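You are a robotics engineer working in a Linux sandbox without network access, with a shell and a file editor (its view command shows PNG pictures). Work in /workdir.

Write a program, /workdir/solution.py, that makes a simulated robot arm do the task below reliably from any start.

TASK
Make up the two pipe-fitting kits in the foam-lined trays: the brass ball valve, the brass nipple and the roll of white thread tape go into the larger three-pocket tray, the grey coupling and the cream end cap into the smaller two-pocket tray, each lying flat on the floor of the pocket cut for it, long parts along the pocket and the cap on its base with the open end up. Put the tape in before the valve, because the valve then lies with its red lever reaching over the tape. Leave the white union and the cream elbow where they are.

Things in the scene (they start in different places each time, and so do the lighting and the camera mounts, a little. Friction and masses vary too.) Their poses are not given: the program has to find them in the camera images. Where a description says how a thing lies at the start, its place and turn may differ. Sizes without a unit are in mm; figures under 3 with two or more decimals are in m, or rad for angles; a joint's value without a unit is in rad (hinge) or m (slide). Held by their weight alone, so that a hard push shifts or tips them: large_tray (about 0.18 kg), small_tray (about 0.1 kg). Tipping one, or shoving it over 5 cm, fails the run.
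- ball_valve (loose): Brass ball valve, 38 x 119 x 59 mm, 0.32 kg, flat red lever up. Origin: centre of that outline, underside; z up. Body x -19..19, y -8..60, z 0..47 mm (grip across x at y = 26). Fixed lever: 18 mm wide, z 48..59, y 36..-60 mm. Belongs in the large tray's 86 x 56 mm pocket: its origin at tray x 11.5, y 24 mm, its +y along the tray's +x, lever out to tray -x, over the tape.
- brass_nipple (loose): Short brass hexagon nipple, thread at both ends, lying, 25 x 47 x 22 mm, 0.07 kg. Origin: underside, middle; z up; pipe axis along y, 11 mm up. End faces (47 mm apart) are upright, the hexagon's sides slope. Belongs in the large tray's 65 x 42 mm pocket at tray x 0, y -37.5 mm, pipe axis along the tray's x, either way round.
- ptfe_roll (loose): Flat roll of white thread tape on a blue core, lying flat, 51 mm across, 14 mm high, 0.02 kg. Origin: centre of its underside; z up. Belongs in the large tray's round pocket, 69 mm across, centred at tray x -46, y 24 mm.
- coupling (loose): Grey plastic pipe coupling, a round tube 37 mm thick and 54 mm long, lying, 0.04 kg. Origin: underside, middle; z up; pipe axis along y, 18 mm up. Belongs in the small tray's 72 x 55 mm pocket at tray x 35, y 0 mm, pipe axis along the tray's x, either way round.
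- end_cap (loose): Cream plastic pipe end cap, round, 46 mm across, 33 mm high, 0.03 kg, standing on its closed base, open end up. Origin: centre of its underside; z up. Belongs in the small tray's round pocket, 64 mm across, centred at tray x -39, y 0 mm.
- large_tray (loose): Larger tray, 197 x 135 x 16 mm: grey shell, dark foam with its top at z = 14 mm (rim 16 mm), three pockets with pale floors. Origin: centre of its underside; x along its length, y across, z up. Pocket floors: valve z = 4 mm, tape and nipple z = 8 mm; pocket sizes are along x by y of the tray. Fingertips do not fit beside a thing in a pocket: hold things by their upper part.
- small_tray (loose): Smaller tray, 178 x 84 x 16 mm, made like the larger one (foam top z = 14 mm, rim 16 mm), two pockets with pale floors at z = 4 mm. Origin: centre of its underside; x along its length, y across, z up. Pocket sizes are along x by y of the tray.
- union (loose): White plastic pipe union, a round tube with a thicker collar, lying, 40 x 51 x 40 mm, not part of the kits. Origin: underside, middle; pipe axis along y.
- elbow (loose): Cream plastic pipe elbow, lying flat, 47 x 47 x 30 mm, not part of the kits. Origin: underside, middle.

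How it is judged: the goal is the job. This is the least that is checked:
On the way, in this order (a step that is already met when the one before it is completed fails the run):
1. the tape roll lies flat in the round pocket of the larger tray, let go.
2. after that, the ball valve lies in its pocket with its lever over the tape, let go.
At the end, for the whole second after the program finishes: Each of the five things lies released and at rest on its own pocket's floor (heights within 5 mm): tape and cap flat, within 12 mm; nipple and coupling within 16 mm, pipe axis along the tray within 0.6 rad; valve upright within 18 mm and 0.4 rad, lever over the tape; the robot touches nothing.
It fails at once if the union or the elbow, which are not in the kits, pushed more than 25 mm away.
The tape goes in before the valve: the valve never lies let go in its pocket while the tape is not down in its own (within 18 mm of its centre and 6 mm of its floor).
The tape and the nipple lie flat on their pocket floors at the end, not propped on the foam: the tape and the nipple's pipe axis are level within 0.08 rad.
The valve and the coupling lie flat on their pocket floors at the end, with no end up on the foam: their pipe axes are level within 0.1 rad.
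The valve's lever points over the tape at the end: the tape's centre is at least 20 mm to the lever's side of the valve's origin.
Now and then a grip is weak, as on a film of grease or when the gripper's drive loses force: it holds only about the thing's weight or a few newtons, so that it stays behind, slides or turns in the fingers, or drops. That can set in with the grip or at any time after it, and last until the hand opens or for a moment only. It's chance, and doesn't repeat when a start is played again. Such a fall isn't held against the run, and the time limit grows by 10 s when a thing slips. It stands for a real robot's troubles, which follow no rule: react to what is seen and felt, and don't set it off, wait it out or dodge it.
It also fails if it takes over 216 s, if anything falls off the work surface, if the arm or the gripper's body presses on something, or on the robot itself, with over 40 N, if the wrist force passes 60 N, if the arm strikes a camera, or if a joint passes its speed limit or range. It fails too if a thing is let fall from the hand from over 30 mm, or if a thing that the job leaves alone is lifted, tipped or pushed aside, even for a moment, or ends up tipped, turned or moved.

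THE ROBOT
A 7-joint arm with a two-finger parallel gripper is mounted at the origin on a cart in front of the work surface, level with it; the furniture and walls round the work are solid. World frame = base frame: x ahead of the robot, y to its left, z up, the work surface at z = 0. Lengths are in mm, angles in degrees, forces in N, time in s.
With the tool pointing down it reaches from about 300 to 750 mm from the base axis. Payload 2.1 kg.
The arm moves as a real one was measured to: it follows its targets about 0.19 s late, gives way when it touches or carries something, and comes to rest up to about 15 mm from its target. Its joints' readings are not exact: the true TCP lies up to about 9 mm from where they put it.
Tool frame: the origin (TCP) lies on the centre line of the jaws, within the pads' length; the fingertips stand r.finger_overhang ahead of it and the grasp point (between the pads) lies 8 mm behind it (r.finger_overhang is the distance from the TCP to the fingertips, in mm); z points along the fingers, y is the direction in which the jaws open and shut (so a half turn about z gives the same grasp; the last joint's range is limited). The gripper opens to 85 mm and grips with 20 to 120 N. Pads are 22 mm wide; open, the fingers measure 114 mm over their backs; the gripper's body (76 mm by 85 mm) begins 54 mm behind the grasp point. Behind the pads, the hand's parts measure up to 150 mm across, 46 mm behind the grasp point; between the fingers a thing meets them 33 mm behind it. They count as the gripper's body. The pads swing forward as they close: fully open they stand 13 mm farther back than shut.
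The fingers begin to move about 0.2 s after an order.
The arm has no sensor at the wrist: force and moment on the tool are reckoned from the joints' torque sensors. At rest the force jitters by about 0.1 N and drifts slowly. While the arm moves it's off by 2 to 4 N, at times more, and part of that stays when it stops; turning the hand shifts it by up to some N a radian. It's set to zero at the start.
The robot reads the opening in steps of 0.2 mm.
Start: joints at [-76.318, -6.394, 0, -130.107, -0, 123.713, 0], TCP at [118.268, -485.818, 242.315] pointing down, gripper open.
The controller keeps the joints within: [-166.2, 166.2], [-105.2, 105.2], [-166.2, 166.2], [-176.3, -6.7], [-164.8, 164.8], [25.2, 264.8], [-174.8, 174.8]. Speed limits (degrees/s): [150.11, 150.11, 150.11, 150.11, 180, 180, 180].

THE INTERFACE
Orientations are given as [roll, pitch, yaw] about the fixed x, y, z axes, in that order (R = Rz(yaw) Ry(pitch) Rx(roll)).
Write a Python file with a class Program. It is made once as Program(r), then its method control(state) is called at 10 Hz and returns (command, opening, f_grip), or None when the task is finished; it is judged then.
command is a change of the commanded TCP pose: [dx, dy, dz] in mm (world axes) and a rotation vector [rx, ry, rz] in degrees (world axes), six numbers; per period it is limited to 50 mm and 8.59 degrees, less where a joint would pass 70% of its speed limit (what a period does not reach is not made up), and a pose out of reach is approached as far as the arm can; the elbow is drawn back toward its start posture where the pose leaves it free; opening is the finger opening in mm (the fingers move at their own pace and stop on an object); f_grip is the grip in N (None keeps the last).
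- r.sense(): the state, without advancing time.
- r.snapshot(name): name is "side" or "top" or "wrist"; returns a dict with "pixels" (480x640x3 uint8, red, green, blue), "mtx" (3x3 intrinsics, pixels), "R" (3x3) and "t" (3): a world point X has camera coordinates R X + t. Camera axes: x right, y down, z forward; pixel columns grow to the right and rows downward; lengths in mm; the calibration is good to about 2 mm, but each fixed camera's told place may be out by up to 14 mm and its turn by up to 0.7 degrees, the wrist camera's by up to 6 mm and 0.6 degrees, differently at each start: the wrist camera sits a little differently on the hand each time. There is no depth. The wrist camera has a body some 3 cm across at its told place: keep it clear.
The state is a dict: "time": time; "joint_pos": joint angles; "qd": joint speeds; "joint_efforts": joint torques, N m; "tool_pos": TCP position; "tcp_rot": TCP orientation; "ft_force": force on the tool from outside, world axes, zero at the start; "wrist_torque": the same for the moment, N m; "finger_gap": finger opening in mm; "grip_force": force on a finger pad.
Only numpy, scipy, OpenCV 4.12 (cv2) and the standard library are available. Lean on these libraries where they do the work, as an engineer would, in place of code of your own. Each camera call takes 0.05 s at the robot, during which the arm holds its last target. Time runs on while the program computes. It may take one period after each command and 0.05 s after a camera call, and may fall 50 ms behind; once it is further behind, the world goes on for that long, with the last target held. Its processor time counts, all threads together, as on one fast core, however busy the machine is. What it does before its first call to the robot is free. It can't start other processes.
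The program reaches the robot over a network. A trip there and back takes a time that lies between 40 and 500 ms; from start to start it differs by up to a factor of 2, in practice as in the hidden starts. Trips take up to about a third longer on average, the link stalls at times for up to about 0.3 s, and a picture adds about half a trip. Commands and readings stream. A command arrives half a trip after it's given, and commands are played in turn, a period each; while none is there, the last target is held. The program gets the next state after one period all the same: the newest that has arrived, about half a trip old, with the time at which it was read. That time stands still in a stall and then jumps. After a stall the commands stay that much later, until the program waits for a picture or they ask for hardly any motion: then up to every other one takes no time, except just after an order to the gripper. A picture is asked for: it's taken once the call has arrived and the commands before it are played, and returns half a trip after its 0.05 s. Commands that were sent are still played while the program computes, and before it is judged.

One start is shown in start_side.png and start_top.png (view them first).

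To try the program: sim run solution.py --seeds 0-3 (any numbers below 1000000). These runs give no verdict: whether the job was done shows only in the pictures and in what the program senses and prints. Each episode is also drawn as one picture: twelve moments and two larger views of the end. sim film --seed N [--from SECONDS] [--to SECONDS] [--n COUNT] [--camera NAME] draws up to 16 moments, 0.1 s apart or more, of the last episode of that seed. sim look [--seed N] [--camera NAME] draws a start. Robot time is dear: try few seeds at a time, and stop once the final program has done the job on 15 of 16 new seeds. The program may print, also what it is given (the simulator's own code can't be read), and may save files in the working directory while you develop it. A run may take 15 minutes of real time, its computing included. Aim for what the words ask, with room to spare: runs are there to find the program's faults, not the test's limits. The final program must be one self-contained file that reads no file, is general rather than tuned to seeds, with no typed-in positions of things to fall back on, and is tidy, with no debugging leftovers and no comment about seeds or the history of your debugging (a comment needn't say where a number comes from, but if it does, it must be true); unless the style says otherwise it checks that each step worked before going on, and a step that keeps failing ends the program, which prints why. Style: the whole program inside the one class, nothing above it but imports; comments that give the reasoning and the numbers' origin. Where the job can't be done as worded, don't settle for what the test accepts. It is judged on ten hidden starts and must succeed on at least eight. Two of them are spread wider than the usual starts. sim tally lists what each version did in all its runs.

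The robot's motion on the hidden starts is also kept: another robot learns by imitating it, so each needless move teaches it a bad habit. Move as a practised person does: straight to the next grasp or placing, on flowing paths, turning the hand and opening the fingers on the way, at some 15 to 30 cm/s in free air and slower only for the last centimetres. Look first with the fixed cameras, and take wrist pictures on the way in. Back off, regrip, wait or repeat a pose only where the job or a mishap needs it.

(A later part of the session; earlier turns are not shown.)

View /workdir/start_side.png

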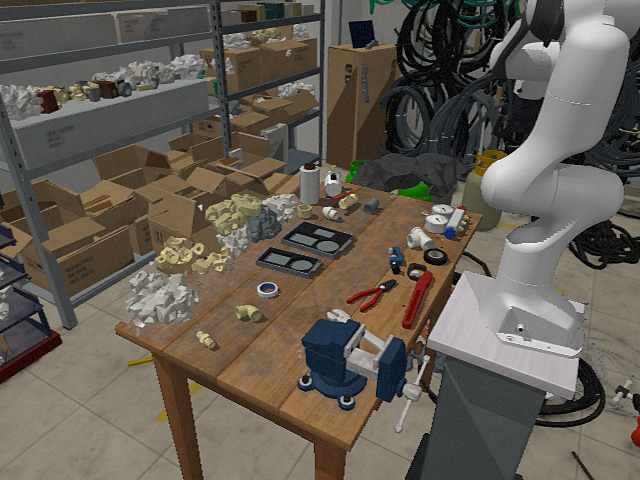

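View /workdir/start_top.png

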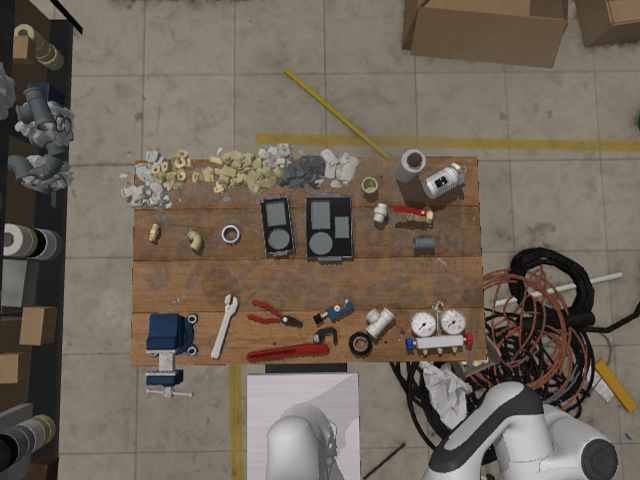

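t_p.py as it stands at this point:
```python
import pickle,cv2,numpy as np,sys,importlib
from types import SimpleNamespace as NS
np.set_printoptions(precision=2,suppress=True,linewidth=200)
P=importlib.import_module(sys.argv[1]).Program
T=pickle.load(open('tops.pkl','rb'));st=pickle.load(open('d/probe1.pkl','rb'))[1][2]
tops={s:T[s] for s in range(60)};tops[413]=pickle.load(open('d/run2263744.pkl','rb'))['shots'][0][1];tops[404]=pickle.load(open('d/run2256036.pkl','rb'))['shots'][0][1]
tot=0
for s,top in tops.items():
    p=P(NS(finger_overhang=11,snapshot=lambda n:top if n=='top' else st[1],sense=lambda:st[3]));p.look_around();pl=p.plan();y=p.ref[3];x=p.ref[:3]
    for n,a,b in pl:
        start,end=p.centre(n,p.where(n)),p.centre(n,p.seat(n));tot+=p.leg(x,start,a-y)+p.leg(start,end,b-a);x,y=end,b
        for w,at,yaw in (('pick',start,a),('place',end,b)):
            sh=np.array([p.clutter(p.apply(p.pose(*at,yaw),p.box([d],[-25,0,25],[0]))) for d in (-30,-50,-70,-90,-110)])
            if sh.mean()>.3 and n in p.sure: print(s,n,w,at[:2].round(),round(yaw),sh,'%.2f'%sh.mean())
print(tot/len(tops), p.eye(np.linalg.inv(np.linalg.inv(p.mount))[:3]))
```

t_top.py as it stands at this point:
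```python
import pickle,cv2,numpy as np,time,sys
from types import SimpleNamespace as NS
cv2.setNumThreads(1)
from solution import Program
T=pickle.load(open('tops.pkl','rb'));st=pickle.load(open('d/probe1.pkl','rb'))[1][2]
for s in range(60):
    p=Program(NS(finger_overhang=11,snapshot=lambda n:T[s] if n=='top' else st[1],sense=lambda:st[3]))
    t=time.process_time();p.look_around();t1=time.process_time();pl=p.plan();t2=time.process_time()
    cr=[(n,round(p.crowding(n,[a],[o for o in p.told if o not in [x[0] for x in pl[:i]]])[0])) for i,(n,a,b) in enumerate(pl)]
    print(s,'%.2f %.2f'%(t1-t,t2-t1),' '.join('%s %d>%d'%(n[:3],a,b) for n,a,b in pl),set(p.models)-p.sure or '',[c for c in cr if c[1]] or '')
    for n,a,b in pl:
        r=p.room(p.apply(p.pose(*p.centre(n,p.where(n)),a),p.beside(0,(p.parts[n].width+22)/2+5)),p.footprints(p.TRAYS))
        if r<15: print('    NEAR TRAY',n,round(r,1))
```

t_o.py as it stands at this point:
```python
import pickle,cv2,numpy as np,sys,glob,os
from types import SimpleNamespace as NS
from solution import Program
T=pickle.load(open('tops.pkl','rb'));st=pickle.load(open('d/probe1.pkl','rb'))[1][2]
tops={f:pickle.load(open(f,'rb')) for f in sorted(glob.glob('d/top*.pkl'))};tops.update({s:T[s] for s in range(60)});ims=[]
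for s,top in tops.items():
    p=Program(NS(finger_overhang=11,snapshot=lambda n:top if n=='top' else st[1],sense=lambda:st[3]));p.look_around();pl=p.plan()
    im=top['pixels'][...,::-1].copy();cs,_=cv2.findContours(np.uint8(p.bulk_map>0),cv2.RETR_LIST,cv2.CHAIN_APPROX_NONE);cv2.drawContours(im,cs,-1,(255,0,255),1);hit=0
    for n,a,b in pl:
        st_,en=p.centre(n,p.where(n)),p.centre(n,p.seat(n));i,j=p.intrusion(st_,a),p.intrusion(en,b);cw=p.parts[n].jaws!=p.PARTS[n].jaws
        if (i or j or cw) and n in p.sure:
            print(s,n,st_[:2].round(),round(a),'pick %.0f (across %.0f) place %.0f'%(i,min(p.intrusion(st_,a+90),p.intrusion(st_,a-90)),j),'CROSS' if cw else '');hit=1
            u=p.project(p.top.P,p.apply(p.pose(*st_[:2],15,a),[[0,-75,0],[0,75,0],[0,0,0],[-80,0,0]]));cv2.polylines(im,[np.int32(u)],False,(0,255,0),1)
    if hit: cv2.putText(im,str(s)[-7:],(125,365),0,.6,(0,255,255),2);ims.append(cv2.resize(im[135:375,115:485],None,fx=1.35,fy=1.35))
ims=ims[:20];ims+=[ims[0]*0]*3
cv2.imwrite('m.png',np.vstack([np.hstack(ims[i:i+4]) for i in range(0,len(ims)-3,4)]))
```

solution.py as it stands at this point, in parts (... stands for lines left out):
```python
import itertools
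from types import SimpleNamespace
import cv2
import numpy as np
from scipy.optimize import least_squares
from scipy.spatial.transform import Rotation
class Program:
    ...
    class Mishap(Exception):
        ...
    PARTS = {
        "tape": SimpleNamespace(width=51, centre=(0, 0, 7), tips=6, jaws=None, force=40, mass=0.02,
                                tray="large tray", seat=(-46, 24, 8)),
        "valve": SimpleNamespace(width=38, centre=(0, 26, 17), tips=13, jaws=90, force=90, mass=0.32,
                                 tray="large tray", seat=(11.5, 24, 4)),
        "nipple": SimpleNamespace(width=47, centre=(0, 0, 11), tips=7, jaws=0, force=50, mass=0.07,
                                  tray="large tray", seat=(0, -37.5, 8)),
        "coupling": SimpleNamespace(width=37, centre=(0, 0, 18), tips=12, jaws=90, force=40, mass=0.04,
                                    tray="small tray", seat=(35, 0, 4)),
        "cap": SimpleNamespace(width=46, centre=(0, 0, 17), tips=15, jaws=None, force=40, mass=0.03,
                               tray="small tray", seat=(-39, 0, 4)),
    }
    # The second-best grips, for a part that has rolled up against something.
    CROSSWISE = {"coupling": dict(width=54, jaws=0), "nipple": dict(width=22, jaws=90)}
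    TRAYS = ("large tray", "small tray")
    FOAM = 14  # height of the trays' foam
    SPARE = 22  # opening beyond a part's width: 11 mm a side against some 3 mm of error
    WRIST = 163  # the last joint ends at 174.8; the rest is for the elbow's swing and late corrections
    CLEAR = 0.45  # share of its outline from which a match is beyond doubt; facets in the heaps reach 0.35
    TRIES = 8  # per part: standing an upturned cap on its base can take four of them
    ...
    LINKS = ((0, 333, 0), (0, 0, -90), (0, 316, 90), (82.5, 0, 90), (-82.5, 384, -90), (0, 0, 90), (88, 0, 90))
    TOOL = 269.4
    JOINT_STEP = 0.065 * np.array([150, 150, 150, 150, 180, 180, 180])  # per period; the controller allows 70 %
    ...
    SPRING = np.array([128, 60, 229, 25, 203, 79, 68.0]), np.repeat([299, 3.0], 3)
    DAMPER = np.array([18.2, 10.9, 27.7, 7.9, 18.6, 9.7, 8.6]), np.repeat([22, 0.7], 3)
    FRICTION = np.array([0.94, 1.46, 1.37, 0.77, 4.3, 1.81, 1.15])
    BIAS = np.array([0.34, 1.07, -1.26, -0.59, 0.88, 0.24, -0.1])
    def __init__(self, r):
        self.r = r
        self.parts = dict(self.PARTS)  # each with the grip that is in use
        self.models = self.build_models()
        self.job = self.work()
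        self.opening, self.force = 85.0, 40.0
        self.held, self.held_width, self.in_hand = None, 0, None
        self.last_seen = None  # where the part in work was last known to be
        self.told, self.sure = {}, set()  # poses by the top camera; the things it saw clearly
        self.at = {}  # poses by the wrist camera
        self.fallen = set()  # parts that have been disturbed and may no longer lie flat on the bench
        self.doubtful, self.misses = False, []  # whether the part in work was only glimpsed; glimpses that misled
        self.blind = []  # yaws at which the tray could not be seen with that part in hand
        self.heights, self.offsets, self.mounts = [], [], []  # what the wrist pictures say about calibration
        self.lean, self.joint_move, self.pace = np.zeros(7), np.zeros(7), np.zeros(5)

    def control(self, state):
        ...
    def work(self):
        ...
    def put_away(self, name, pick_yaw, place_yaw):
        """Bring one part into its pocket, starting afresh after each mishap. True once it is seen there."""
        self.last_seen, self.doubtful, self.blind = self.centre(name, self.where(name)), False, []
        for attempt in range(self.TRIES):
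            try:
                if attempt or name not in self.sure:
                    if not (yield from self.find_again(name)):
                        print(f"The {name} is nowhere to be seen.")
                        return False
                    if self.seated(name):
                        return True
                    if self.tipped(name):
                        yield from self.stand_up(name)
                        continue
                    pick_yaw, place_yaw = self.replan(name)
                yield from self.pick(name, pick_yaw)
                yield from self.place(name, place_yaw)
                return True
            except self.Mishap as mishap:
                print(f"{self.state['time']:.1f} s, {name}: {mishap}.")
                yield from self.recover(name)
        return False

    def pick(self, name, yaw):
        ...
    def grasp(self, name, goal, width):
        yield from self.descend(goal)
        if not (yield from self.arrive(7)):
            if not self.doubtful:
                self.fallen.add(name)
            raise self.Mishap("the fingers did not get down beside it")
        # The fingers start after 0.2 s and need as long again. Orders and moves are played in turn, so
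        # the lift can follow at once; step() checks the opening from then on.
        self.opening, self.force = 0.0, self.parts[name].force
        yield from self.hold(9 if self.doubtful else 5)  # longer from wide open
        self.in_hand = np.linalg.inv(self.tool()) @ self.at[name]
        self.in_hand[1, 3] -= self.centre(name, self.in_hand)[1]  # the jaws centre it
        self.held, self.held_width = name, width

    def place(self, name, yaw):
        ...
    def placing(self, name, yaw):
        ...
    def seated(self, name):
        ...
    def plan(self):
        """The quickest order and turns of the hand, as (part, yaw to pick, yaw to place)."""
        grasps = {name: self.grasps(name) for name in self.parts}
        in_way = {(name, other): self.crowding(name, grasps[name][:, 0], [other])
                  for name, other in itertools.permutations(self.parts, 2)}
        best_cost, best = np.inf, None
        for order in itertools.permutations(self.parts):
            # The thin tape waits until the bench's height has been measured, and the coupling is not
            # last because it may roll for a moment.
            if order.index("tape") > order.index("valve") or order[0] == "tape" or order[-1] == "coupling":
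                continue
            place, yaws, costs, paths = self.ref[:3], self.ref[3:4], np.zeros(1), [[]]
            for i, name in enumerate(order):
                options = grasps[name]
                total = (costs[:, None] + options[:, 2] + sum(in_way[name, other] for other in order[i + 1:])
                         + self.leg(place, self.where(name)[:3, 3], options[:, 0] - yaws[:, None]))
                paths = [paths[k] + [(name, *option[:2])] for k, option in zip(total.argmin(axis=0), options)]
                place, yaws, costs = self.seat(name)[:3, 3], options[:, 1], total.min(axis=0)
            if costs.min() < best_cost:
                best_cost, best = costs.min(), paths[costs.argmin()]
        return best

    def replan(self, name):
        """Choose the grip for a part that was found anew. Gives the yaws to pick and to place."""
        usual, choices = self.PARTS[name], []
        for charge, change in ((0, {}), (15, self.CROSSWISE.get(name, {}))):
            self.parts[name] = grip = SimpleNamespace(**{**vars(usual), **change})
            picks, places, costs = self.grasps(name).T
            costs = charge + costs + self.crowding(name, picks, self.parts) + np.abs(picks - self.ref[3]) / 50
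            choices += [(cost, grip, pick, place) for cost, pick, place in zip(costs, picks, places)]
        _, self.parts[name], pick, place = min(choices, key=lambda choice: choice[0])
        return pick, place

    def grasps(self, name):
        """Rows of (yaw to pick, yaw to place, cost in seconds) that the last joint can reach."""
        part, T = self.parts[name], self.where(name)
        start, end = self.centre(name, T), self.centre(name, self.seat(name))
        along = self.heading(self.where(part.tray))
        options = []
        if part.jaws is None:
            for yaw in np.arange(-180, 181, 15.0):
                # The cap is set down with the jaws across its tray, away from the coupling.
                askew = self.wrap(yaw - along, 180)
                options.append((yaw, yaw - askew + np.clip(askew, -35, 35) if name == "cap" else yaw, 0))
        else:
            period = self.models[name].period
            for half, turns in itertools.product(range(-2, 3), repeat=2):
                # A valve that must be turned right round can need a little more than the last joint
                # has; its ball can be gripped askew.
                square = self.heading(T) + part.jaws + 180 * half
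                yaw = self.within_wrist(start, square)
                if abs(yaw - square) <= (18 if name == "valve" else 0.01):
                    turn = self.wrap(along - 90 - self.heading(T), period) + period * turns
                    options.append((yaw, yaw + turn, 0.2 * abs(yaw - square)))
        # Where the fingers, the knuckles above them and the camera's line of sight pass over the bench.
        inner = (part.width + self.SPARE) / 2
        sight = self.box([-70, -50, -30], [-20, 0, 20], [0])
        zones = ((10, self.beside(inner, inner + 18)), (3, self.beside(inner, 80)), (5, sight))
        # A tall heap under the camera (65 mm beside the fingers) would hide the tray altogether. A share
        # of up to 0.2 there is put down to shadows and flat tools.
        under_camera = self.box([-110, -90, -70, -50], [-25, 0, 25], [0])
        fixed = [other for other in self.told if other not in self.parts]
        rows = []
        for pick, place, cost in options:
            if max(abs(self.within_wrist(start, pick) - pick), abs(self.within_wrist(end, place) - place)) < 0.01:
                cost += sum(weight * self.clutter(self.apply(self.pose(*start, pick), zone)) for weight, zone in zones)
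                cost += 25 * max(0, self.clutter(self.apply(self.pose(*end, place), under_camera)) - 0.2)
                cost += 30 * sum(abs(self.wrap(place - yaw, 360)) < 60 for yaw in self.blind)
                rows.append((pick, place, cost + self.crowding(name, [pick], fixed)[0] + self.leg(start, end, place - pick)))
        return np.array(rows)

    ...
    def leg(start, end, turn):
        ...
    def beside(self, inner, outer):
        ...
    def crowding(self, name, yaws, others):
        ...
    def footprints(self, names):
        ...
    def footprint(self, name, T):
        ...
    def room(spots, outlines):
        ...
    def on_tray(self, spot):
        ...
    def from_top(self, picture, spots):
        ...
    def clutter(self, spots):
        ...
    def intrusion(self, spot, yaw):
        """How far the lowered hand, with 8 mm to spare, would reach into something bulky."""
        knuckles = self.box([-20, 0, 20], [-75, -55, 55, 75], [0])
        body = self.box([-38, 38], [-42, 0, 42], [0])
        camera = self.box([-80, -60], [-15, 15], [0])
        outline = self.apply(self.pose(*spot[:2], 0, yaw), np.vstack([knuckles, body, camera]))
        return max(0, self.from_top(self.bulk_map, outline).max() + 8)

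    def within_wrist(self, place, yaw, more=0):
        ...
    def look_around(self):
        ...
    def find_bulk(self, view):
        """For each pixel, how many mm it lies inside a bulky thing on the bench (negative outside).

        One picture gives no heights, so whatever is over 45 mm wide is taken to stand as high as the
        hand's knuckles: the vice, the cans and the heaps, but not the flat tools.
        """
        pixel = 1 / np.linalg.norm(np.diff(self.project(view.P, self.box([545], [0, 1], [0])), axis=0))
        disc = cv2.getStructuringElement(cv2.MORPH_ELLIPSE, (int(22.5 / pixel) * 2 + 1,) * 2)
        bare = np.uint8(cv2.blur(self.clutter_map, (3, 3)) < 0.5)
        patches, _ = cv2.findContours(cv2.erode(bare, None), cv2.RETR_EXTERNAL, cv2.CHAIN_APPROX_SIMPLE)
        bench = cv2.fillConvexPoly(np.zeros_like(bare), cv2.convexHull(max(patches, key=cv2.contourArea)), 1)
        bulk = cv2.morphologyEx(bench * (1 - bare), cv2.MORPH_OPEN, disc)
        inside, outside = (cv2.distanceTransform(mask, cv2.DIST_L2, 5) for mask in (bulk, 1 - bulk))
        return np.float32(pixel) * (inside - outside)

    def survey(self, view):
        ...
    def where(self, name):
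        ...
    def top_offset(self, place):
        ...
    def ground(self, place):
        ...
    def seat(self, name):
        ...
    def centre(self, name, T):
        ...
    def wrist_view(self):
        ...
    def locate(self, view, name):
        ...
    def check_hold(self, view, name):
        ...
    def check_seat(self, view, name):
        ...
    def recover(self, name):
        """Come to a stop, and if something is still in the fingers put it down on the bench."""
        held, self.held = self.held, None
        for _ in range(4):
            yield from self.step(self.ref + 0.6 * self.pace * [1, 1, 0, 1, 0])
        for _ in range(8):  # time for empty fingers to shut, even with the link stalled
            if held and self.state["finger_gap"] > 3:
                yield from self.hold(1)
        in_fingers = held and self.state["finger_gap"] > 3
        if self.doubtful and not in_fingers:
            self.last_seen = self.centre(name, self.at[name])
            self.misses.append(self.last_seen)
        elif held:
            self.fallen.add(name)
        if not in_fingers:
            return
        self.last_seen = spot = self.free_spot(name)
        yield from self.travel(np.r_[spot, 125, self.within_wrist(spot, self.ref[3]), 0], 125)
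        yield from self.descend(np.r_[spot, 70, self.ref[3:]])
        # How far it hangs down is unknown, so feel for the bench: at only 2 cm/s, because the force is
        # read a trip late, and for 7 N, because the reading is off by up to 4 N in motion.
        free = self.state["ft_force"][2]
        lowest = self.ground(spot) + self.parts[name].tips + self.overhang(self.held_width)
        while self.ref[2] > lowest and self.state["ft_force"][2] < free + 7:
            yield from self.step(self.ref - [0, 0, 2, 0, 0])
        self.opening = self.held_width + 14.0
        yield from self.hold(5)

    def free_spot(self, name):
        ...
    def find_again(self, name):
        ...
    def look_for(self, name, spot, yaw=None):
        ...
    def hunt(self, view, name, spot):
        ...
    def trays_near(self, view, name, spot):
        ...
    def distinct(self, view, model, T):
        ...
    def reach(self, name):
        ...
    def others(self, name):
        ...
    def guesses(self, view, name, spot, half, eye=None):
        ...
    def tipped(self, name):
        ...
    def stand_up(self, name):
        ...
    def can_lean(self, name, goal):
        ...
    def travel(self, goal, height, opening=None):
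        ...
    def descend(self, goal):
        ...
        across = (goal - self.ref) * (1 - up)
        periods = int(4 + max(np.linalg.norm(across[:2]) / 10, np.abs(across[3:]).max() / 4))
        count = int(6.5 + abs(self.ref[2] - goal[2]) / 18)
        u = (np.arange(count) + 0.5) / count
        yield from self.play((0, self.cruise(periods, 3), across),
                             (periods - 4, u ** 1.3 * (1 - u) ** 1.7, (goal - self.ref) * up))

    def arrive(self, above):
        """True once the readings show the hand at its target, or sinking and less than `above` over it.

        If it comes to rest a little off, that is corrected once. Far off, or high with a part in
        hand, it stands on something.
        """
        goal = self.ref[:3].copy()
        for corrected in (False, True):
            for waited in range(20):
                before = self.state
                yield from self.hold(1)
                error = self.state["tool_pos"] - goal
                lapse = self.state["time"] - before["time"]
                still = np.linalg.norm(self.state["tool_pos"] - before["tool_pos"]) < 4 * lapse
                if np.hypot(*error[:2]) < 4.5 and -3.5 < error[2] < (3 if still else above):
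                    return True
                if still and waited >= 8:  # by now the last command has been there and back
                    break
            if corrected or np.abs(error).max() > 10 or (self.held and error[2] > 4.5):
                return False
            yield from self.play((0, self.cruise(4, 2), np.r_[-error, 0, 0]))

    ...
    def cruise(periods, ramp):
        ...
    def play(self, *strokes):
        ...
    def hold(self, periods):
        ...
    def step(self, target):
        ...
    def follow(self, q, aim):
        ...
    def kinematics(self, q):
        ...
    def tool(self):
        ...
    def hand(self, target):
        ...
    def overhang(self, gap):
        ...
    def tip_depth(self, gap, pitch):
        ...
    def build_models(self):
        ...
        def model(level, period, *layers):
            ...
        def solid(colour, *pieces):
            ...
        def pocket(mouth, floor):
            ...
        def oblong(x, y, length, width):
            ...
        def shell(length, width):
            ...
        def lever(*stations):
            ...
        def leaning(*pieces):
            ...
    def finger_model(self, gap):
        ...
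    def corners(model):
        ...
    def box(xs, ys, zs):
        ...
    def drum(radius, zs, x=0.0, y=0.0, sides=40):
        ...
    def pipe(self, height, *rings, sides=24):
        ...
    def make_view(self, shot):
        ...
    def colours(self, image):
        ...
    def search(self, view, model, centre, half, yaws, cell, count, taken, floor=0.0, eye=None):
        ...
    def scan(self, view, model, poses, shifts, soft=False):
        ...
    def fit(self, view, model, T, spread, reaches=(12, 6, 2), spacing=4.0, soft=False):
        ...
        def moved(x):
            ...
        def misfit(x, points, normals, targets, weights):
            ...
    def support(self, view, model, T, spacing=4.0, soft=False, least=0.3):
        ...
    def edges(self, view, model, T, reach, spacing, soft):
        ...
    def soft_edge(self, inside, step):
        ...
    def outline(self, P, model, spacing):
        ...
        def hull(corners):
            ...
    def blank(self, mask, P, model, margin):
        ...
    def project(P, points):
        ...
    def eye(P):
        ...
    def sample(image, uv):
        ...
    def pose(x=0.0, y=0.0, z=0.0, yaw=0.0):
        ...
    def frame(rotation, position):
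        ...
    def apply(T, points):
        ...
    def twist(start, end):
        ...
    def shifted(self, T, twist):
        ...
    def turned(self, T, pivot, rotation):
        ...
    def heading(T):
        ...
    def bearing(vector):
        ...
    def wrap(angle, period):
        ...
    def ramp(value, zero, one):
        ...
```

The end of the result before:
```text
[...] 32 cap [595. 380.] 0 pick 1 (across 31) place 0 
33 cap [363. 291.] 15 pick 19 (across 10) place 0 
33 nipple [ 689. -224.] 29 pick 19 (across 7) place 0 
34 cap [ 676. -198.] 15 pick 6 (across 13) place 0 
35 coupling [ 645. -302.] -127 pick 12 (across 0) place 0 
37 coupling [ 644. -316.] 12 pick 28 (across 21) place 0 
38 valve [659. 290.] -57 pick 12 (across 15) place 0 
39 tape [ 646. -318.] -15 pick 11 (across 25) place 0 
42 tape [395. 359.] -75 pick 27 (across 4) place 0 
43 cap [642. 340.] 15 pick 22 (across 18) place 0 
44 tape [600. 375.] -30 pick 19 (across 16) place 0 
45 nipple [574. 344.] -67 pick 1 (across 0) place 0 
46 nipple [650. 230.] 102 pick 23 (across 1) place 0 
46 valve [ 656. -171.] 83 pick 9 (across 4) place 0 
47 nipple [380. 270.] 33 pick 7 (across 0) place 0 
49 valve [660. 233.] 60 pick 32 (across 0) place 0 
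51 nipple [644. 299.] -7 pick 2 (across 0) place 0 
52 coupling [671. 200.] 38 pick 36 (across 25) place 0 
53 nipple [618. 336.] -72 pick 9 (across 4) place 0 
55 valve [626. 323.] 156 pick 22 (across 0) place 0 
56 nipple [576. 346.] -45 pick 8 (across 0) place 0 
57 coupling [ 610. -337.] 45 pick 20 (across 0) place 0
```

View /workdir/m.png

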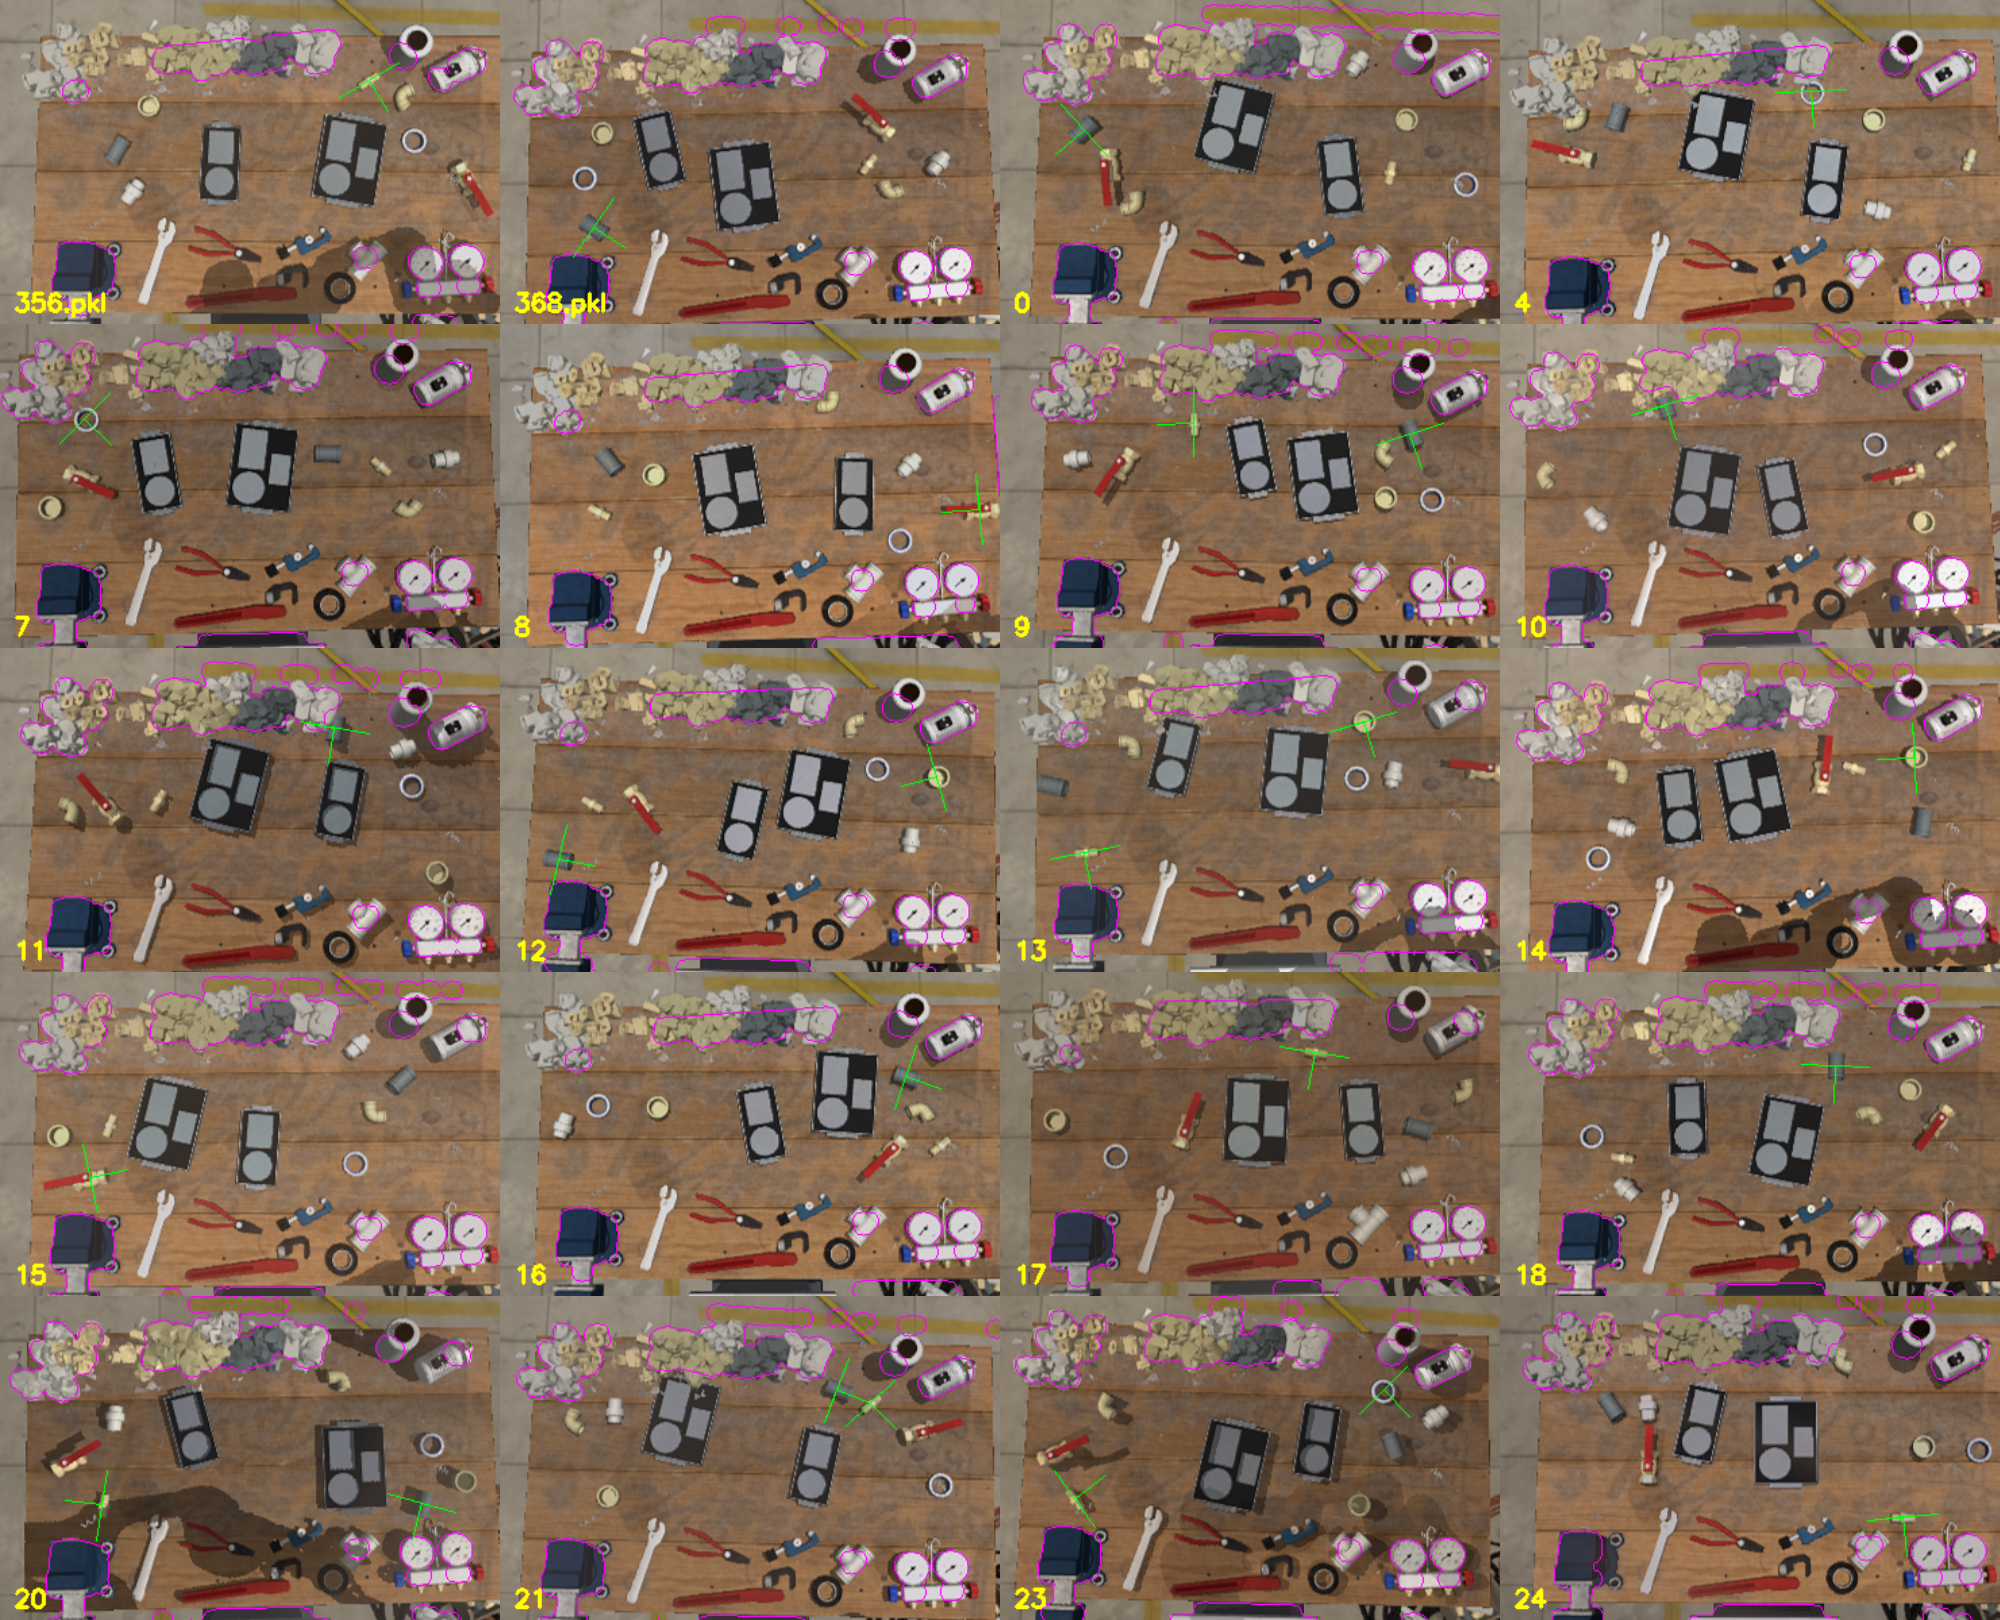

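```bash
cd /workdir && cat > e.py <<'E'
exec(open('ed.py').read())
sub('''        bare = np.uint8(cv2.blur(self.clutter_map, (3, 3)) < 0.5)
''','''        bare = np.uint8(cv2.blur(self.clutter_map, (3, 3)) < 0.4)
''')
sub('''        bulk = cv2.morphologyEx(bench * (1 - bare), cv2.MORPH_OPEN, disc)
''','''        bulk = bench * cv2.morphologyEx(cv2.morphologyEx(1 - bare, cv2.MORPH_CLOSE, None), cv2.MORPH_OPEN, disc)
''')
sub('''camera = self.box([-80, -60], [-15, 15], [0])''','''camera = self.box([-75, -55], [-10, 10], [0])''')
sub('''    # The second-best grips, for a part that has rolled up against something.''','''    # The second-best grips, for a part that lies too close to something for the usual one.''')
sub('''        self.blind = []  # yaws at which the tray could not be seen with that part in hand
''','''        self.blocked, self.blind = [], []  # yaws at which the hand did not get down to it, or did not see its tray
''')
sub('''        self.last_seen, self.doubtful, self.blind = self.centre(name, self.where(name)), False, []
''','''        self.last_seen, self.doubtful = self.centre(name, self.where(name)), False
        self.blocked, self.blind = [], []
''')
sub('''self.replan(name)
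''','''self.choose_grip(name, self.parts)
''')
rep('''        yield from self.descend(goal)
        if not (yield from self.arrive(7)):''','''            if not self.doubtful:''','''        if self.intrusion(goal, goal[3]) > 5:
            yield from self.descend(np.r_[goal[:2], self.ref[2] - 12, goal[3:]])
            yield from self.feel_down(goal[2])
        else:
            yield from self.descend(goal)
        if self.ref[2] > goal[2] + 1 or not (yield from self.arrive(7)):
            self.blocked.append(goal[3])
''')
rep('''        # How far it hangs down is unknown''','''        self.opening = self.held_width + 14.0''','''        # How far it hangs down is unknown, so feel for the bench.
        yield from self.feel_down(self.ground(spot) + self.parts[name].tips + self.overhang(self.held_width))
''')
sub('''    def arrive(self, above):''','''    def feel_down(self, lowest):
        """Sink until something is touched or the lowest height is reached.

        At only 3 cm/s, because the force is read a trip late, and up to 7 N, because the reading is
        off by up to 4 N in motion.
        """
        free = self.state["ft_force"][2]
        while self.ref[2] > lowest + 0.01 and self.state["ft_force"][2] < free + 7:
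            yield from self.step(self.ref - [0, 0, min(3, self.ref[2] - lowest), 0, 0])

    def arrive(self, above):''')
sub('''        grasps = {name: self.grasps(name) for name in self.parts}
''','''        for name in self.CROSSWISE:
            self.choose_grip(name, [])
        grasps = {name: self.grasps(name) for name in self.parts}
''')
sub('''    def replan(self, name):
        """Choose the grip for a part that was found anew. Gives the yaws to pick and to place."""''','''    def choose_grip(self, name, neighbours):
        """Settle on the usual grip or the crosswise one. Gives the best yaws to pick and to place."""''')
sub('''self.crowding(name, picks, self.parts) + np.abs''','''self.crowding(name, picks, neighbours) + np.abs''')
rep('''                # A valve that must be turned right round''','''        # Where the fingers, the knuckles''','''                square = self.heading(T) + part.jaws + 180 * half
                turn = self.wrap(along - 90 - self.heading(T), period) + period * turns
                # The valve has no second grip, but its ball can be held askew: to clear something, or
                # where turning it right round needs a little more than the last joint has.
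                for askew in range(-18, 19, 6) if name == "valve" else [0]:
                    options.append((square + askew, square + askew + turn, 0.4 * abs(askew)))
''')
sub('''                cost += 30 * sum(abs(self.wrap(place - yaw, 360)) < 60 for yaw in self.blind)
''','''                cost += 1.5 * (self.intrusion(start, pick) + self.intrusion(end, place))
                cost += 40 * sum(abs(self.wrap(pick - yaw, 180)) < 10 for yaw in self.blocked)
                cost += 40 * sum(abs(self.wrap(place - yaw, 360)) < 60 for yaw in self.blind)
''')
save()
E
python3 e.py; sed -n '/def pick/,/def place(/p' solution.py; sed -i 's/if (i or j or cw) and/if (i>5 or j or cw) and/' t_o.py; python3 t_o.py;  python3 t_p.py solution; python3 t_top.py | awk '{print $2,$3}' | sort | tail -2
```

View /workdir/m.png

```text
    def pick(self, name, yaw):
        part = self.parts[name]
        spot = self.centre(name, self.where(name))
        crowded = self.crowding(name, [yaw], self.told)[0] > 0
        # From here the whole part is in the picture and the open fingers clear everything.
        height = self.ground(spot) + (125 if name == "valve" else 105)
        opening = 85 if self.doubtful else part.width + self.SPARE - 8 * crowded
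        yield from self.travel(np.r_[spot[:2], height, yaw, 0], height, opening)
        view = self.wrist_view()
        if name in self.fallen:
            self.trays_near(view, name, spot)
        T = self.locate(view, name)
        spot = self.centre(name, T)
        if part.jaws is not None:
            yaw += self.wrap(self.heading(T) + part.jaws - yaw, 180)
        tips = spot[2] - part.centre[2] + part.tips
        # Fingers that shut across a tray's edge must pass over its rim (16 mm), or they take the tray along.
        over_tray = [self.on_tray(p) for p in self.apply(self.pose(*spot, yaw), self.beside(0, self.opening / 2 + 5))]
        tips = max(tips, self.ground(spot) + (self.FOAM + 1 if all(over_tray) else 17 if any(over_tray) else 4))
        goal = np.r_[spot[:2], tips + self.overhang(part.width), self.within_wrist(spot, yaw, 2), 0]
        yield from self.grasp(name, goal, part.width)

    def grasp(self, name, goal, width):
        if self.intrusion(goal, goal[3]) > 5:
            yield from self.descend(np.r_[goal[:2], self.ref[2] - 12, goal[3:]])
            yield from self.feel_down(goal[2])
        else:
            yield from self.descend(goal)
        if self.ref[2] > goal[2] + 1 or not (yield from self.arrive(7)):
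            self.blocked.append(goal[3])
            if not self.doubtful:
                self.fallen.add(name)
            raise self.Mishap("the fingers did not get down beside it")
        # The fingers start after 0.2 s and need as long again. Orders and moves are played in turn, so
        # the lift can follow at once; step() checks the opening from then on.
        self.opening, self.force = 0.0, self.parts[name].force
        yield from self.hold(9 if self.doubtful else 5)  # longer from wide open
        self.in_hand = np.linalg.inv(self.tool()) @ self.at[name]
        self.in_hand[1, 3] -= self.centre(name, self.in_hand)[1]  # the jaws centre it
        self.held, self.held_width = name, width

    def place(self, name, yaw):
d/top22716356.pkl nipple [ 653. -222.] -59 pick 0 (across 21) place 0 CROSS
d/top22716368.pkl coupling [390. 346.] 145 pick 0 (across 25) place 0 CROSS
0 coupling [582. 387.] 42 pick 0 (across 18) place 0 CROSS
4 tape [ 676. -129.] 15 pick 14 (across 37) place 0 
7 tape [644. 344.] 45 pick 12 (across 39) place 0 
9 nipple [636. 158.] 2 pick 0 (across 28) place 0 CROSS
10 coupling [683. 180.] 16 pick 37 (across 45) place 0 
11 coupling [ 702. -160.] -10 pick 32 (across 28) place 0 
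12 coupling [388. 420.] 170 pick 11 (across 36) place 0 CROSS
13 coupling [554. 450.] 75 pick 11 (across 0) place 0 
16 coupling [ 616. -315.] 70 pick 6 (across 0) place 0 
17 nipple [ 663. -122.] -11 pick 11 (across 42) place 0 
21 nipple [ 645. -258.] -46 pick 0 (across 14) place 0 CROSS
23 nipple [400. 373.] -52 pick 12 (across 12) place 0 
25 cap [674. 206.] -15 pick 14 (across 50) place 0 
26 coupling [572. 423.] -13 pick 0 (across 16) place 0 CROSS
27 valve [601. 435.] 71 pick 26 (across 12) place 0 
29 nipple [ 680. -211.] 29 pick 1 (across 14) place 0 CROSS
29 valve [ 382. -377.] -91 pick 25 (across 0) place 0 
30 nipple [ 682. -246.] -28 pick 0 (across 33) place 0 CROSS
31 nipple [651. -82.] -29 pick 13 (across 29) place 0 CROSS
32 nipple [ 660. -274.] -172 pick 7 (across 18) place 0 
33 nipple [ 689. -224.] 29 pick 20 (across 12) place 0 
35 coupling [ 645. -302.] -37 pick 0 (across 12) place 0 CROSS
36 coupling [ 637. -315.] -57 pick 11 (across 22) place 0 CROSS
37 coupling [ 644. -316.] 12 pick 29 (across 23) place 0 
40 coupling [ 588. -409.] -56 pick 12 (across 0) place 0 
43 cap [642. 340.] 60 pick 6 (across 30) place 0 
46 valve [ 656. -171.] 83 pick 12 (across 8) place 0 
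46 nipple [650. 230.] 12 pick 4 (across 23) place 0 CROSS
47 nipple [380. 270.] 123 pick 0 (across 11) place 0 CROSS
49 valve [660. 233.] 60 pick 33 (across 5) place 0 
52 coupling [671. 200.] 38 pick 37 (across 27) place 0 
53 nipple [618. 336.] -72 pick 12 (across 4) place 0 
54 nipple [ 584. -405.] -10 pick 0 (across 13) place 0 CROSS
55 valve [626. 323.] 156 pick 23 (across 0) place 0 
56 nipple [576. 346.] -45 pick 8 (across 0) place 0 
57 coupling [ 610. -337.] -45 pick 0 (across 21) place 0 CROSS
413 valve pick [ 643. -113.] -168 [0.   0.   0.33 0.33 1.  ] 0.33
14.815405971610138 [ -64.65    8.71 -131.91]
0.84 0.14
TRAY valve
```

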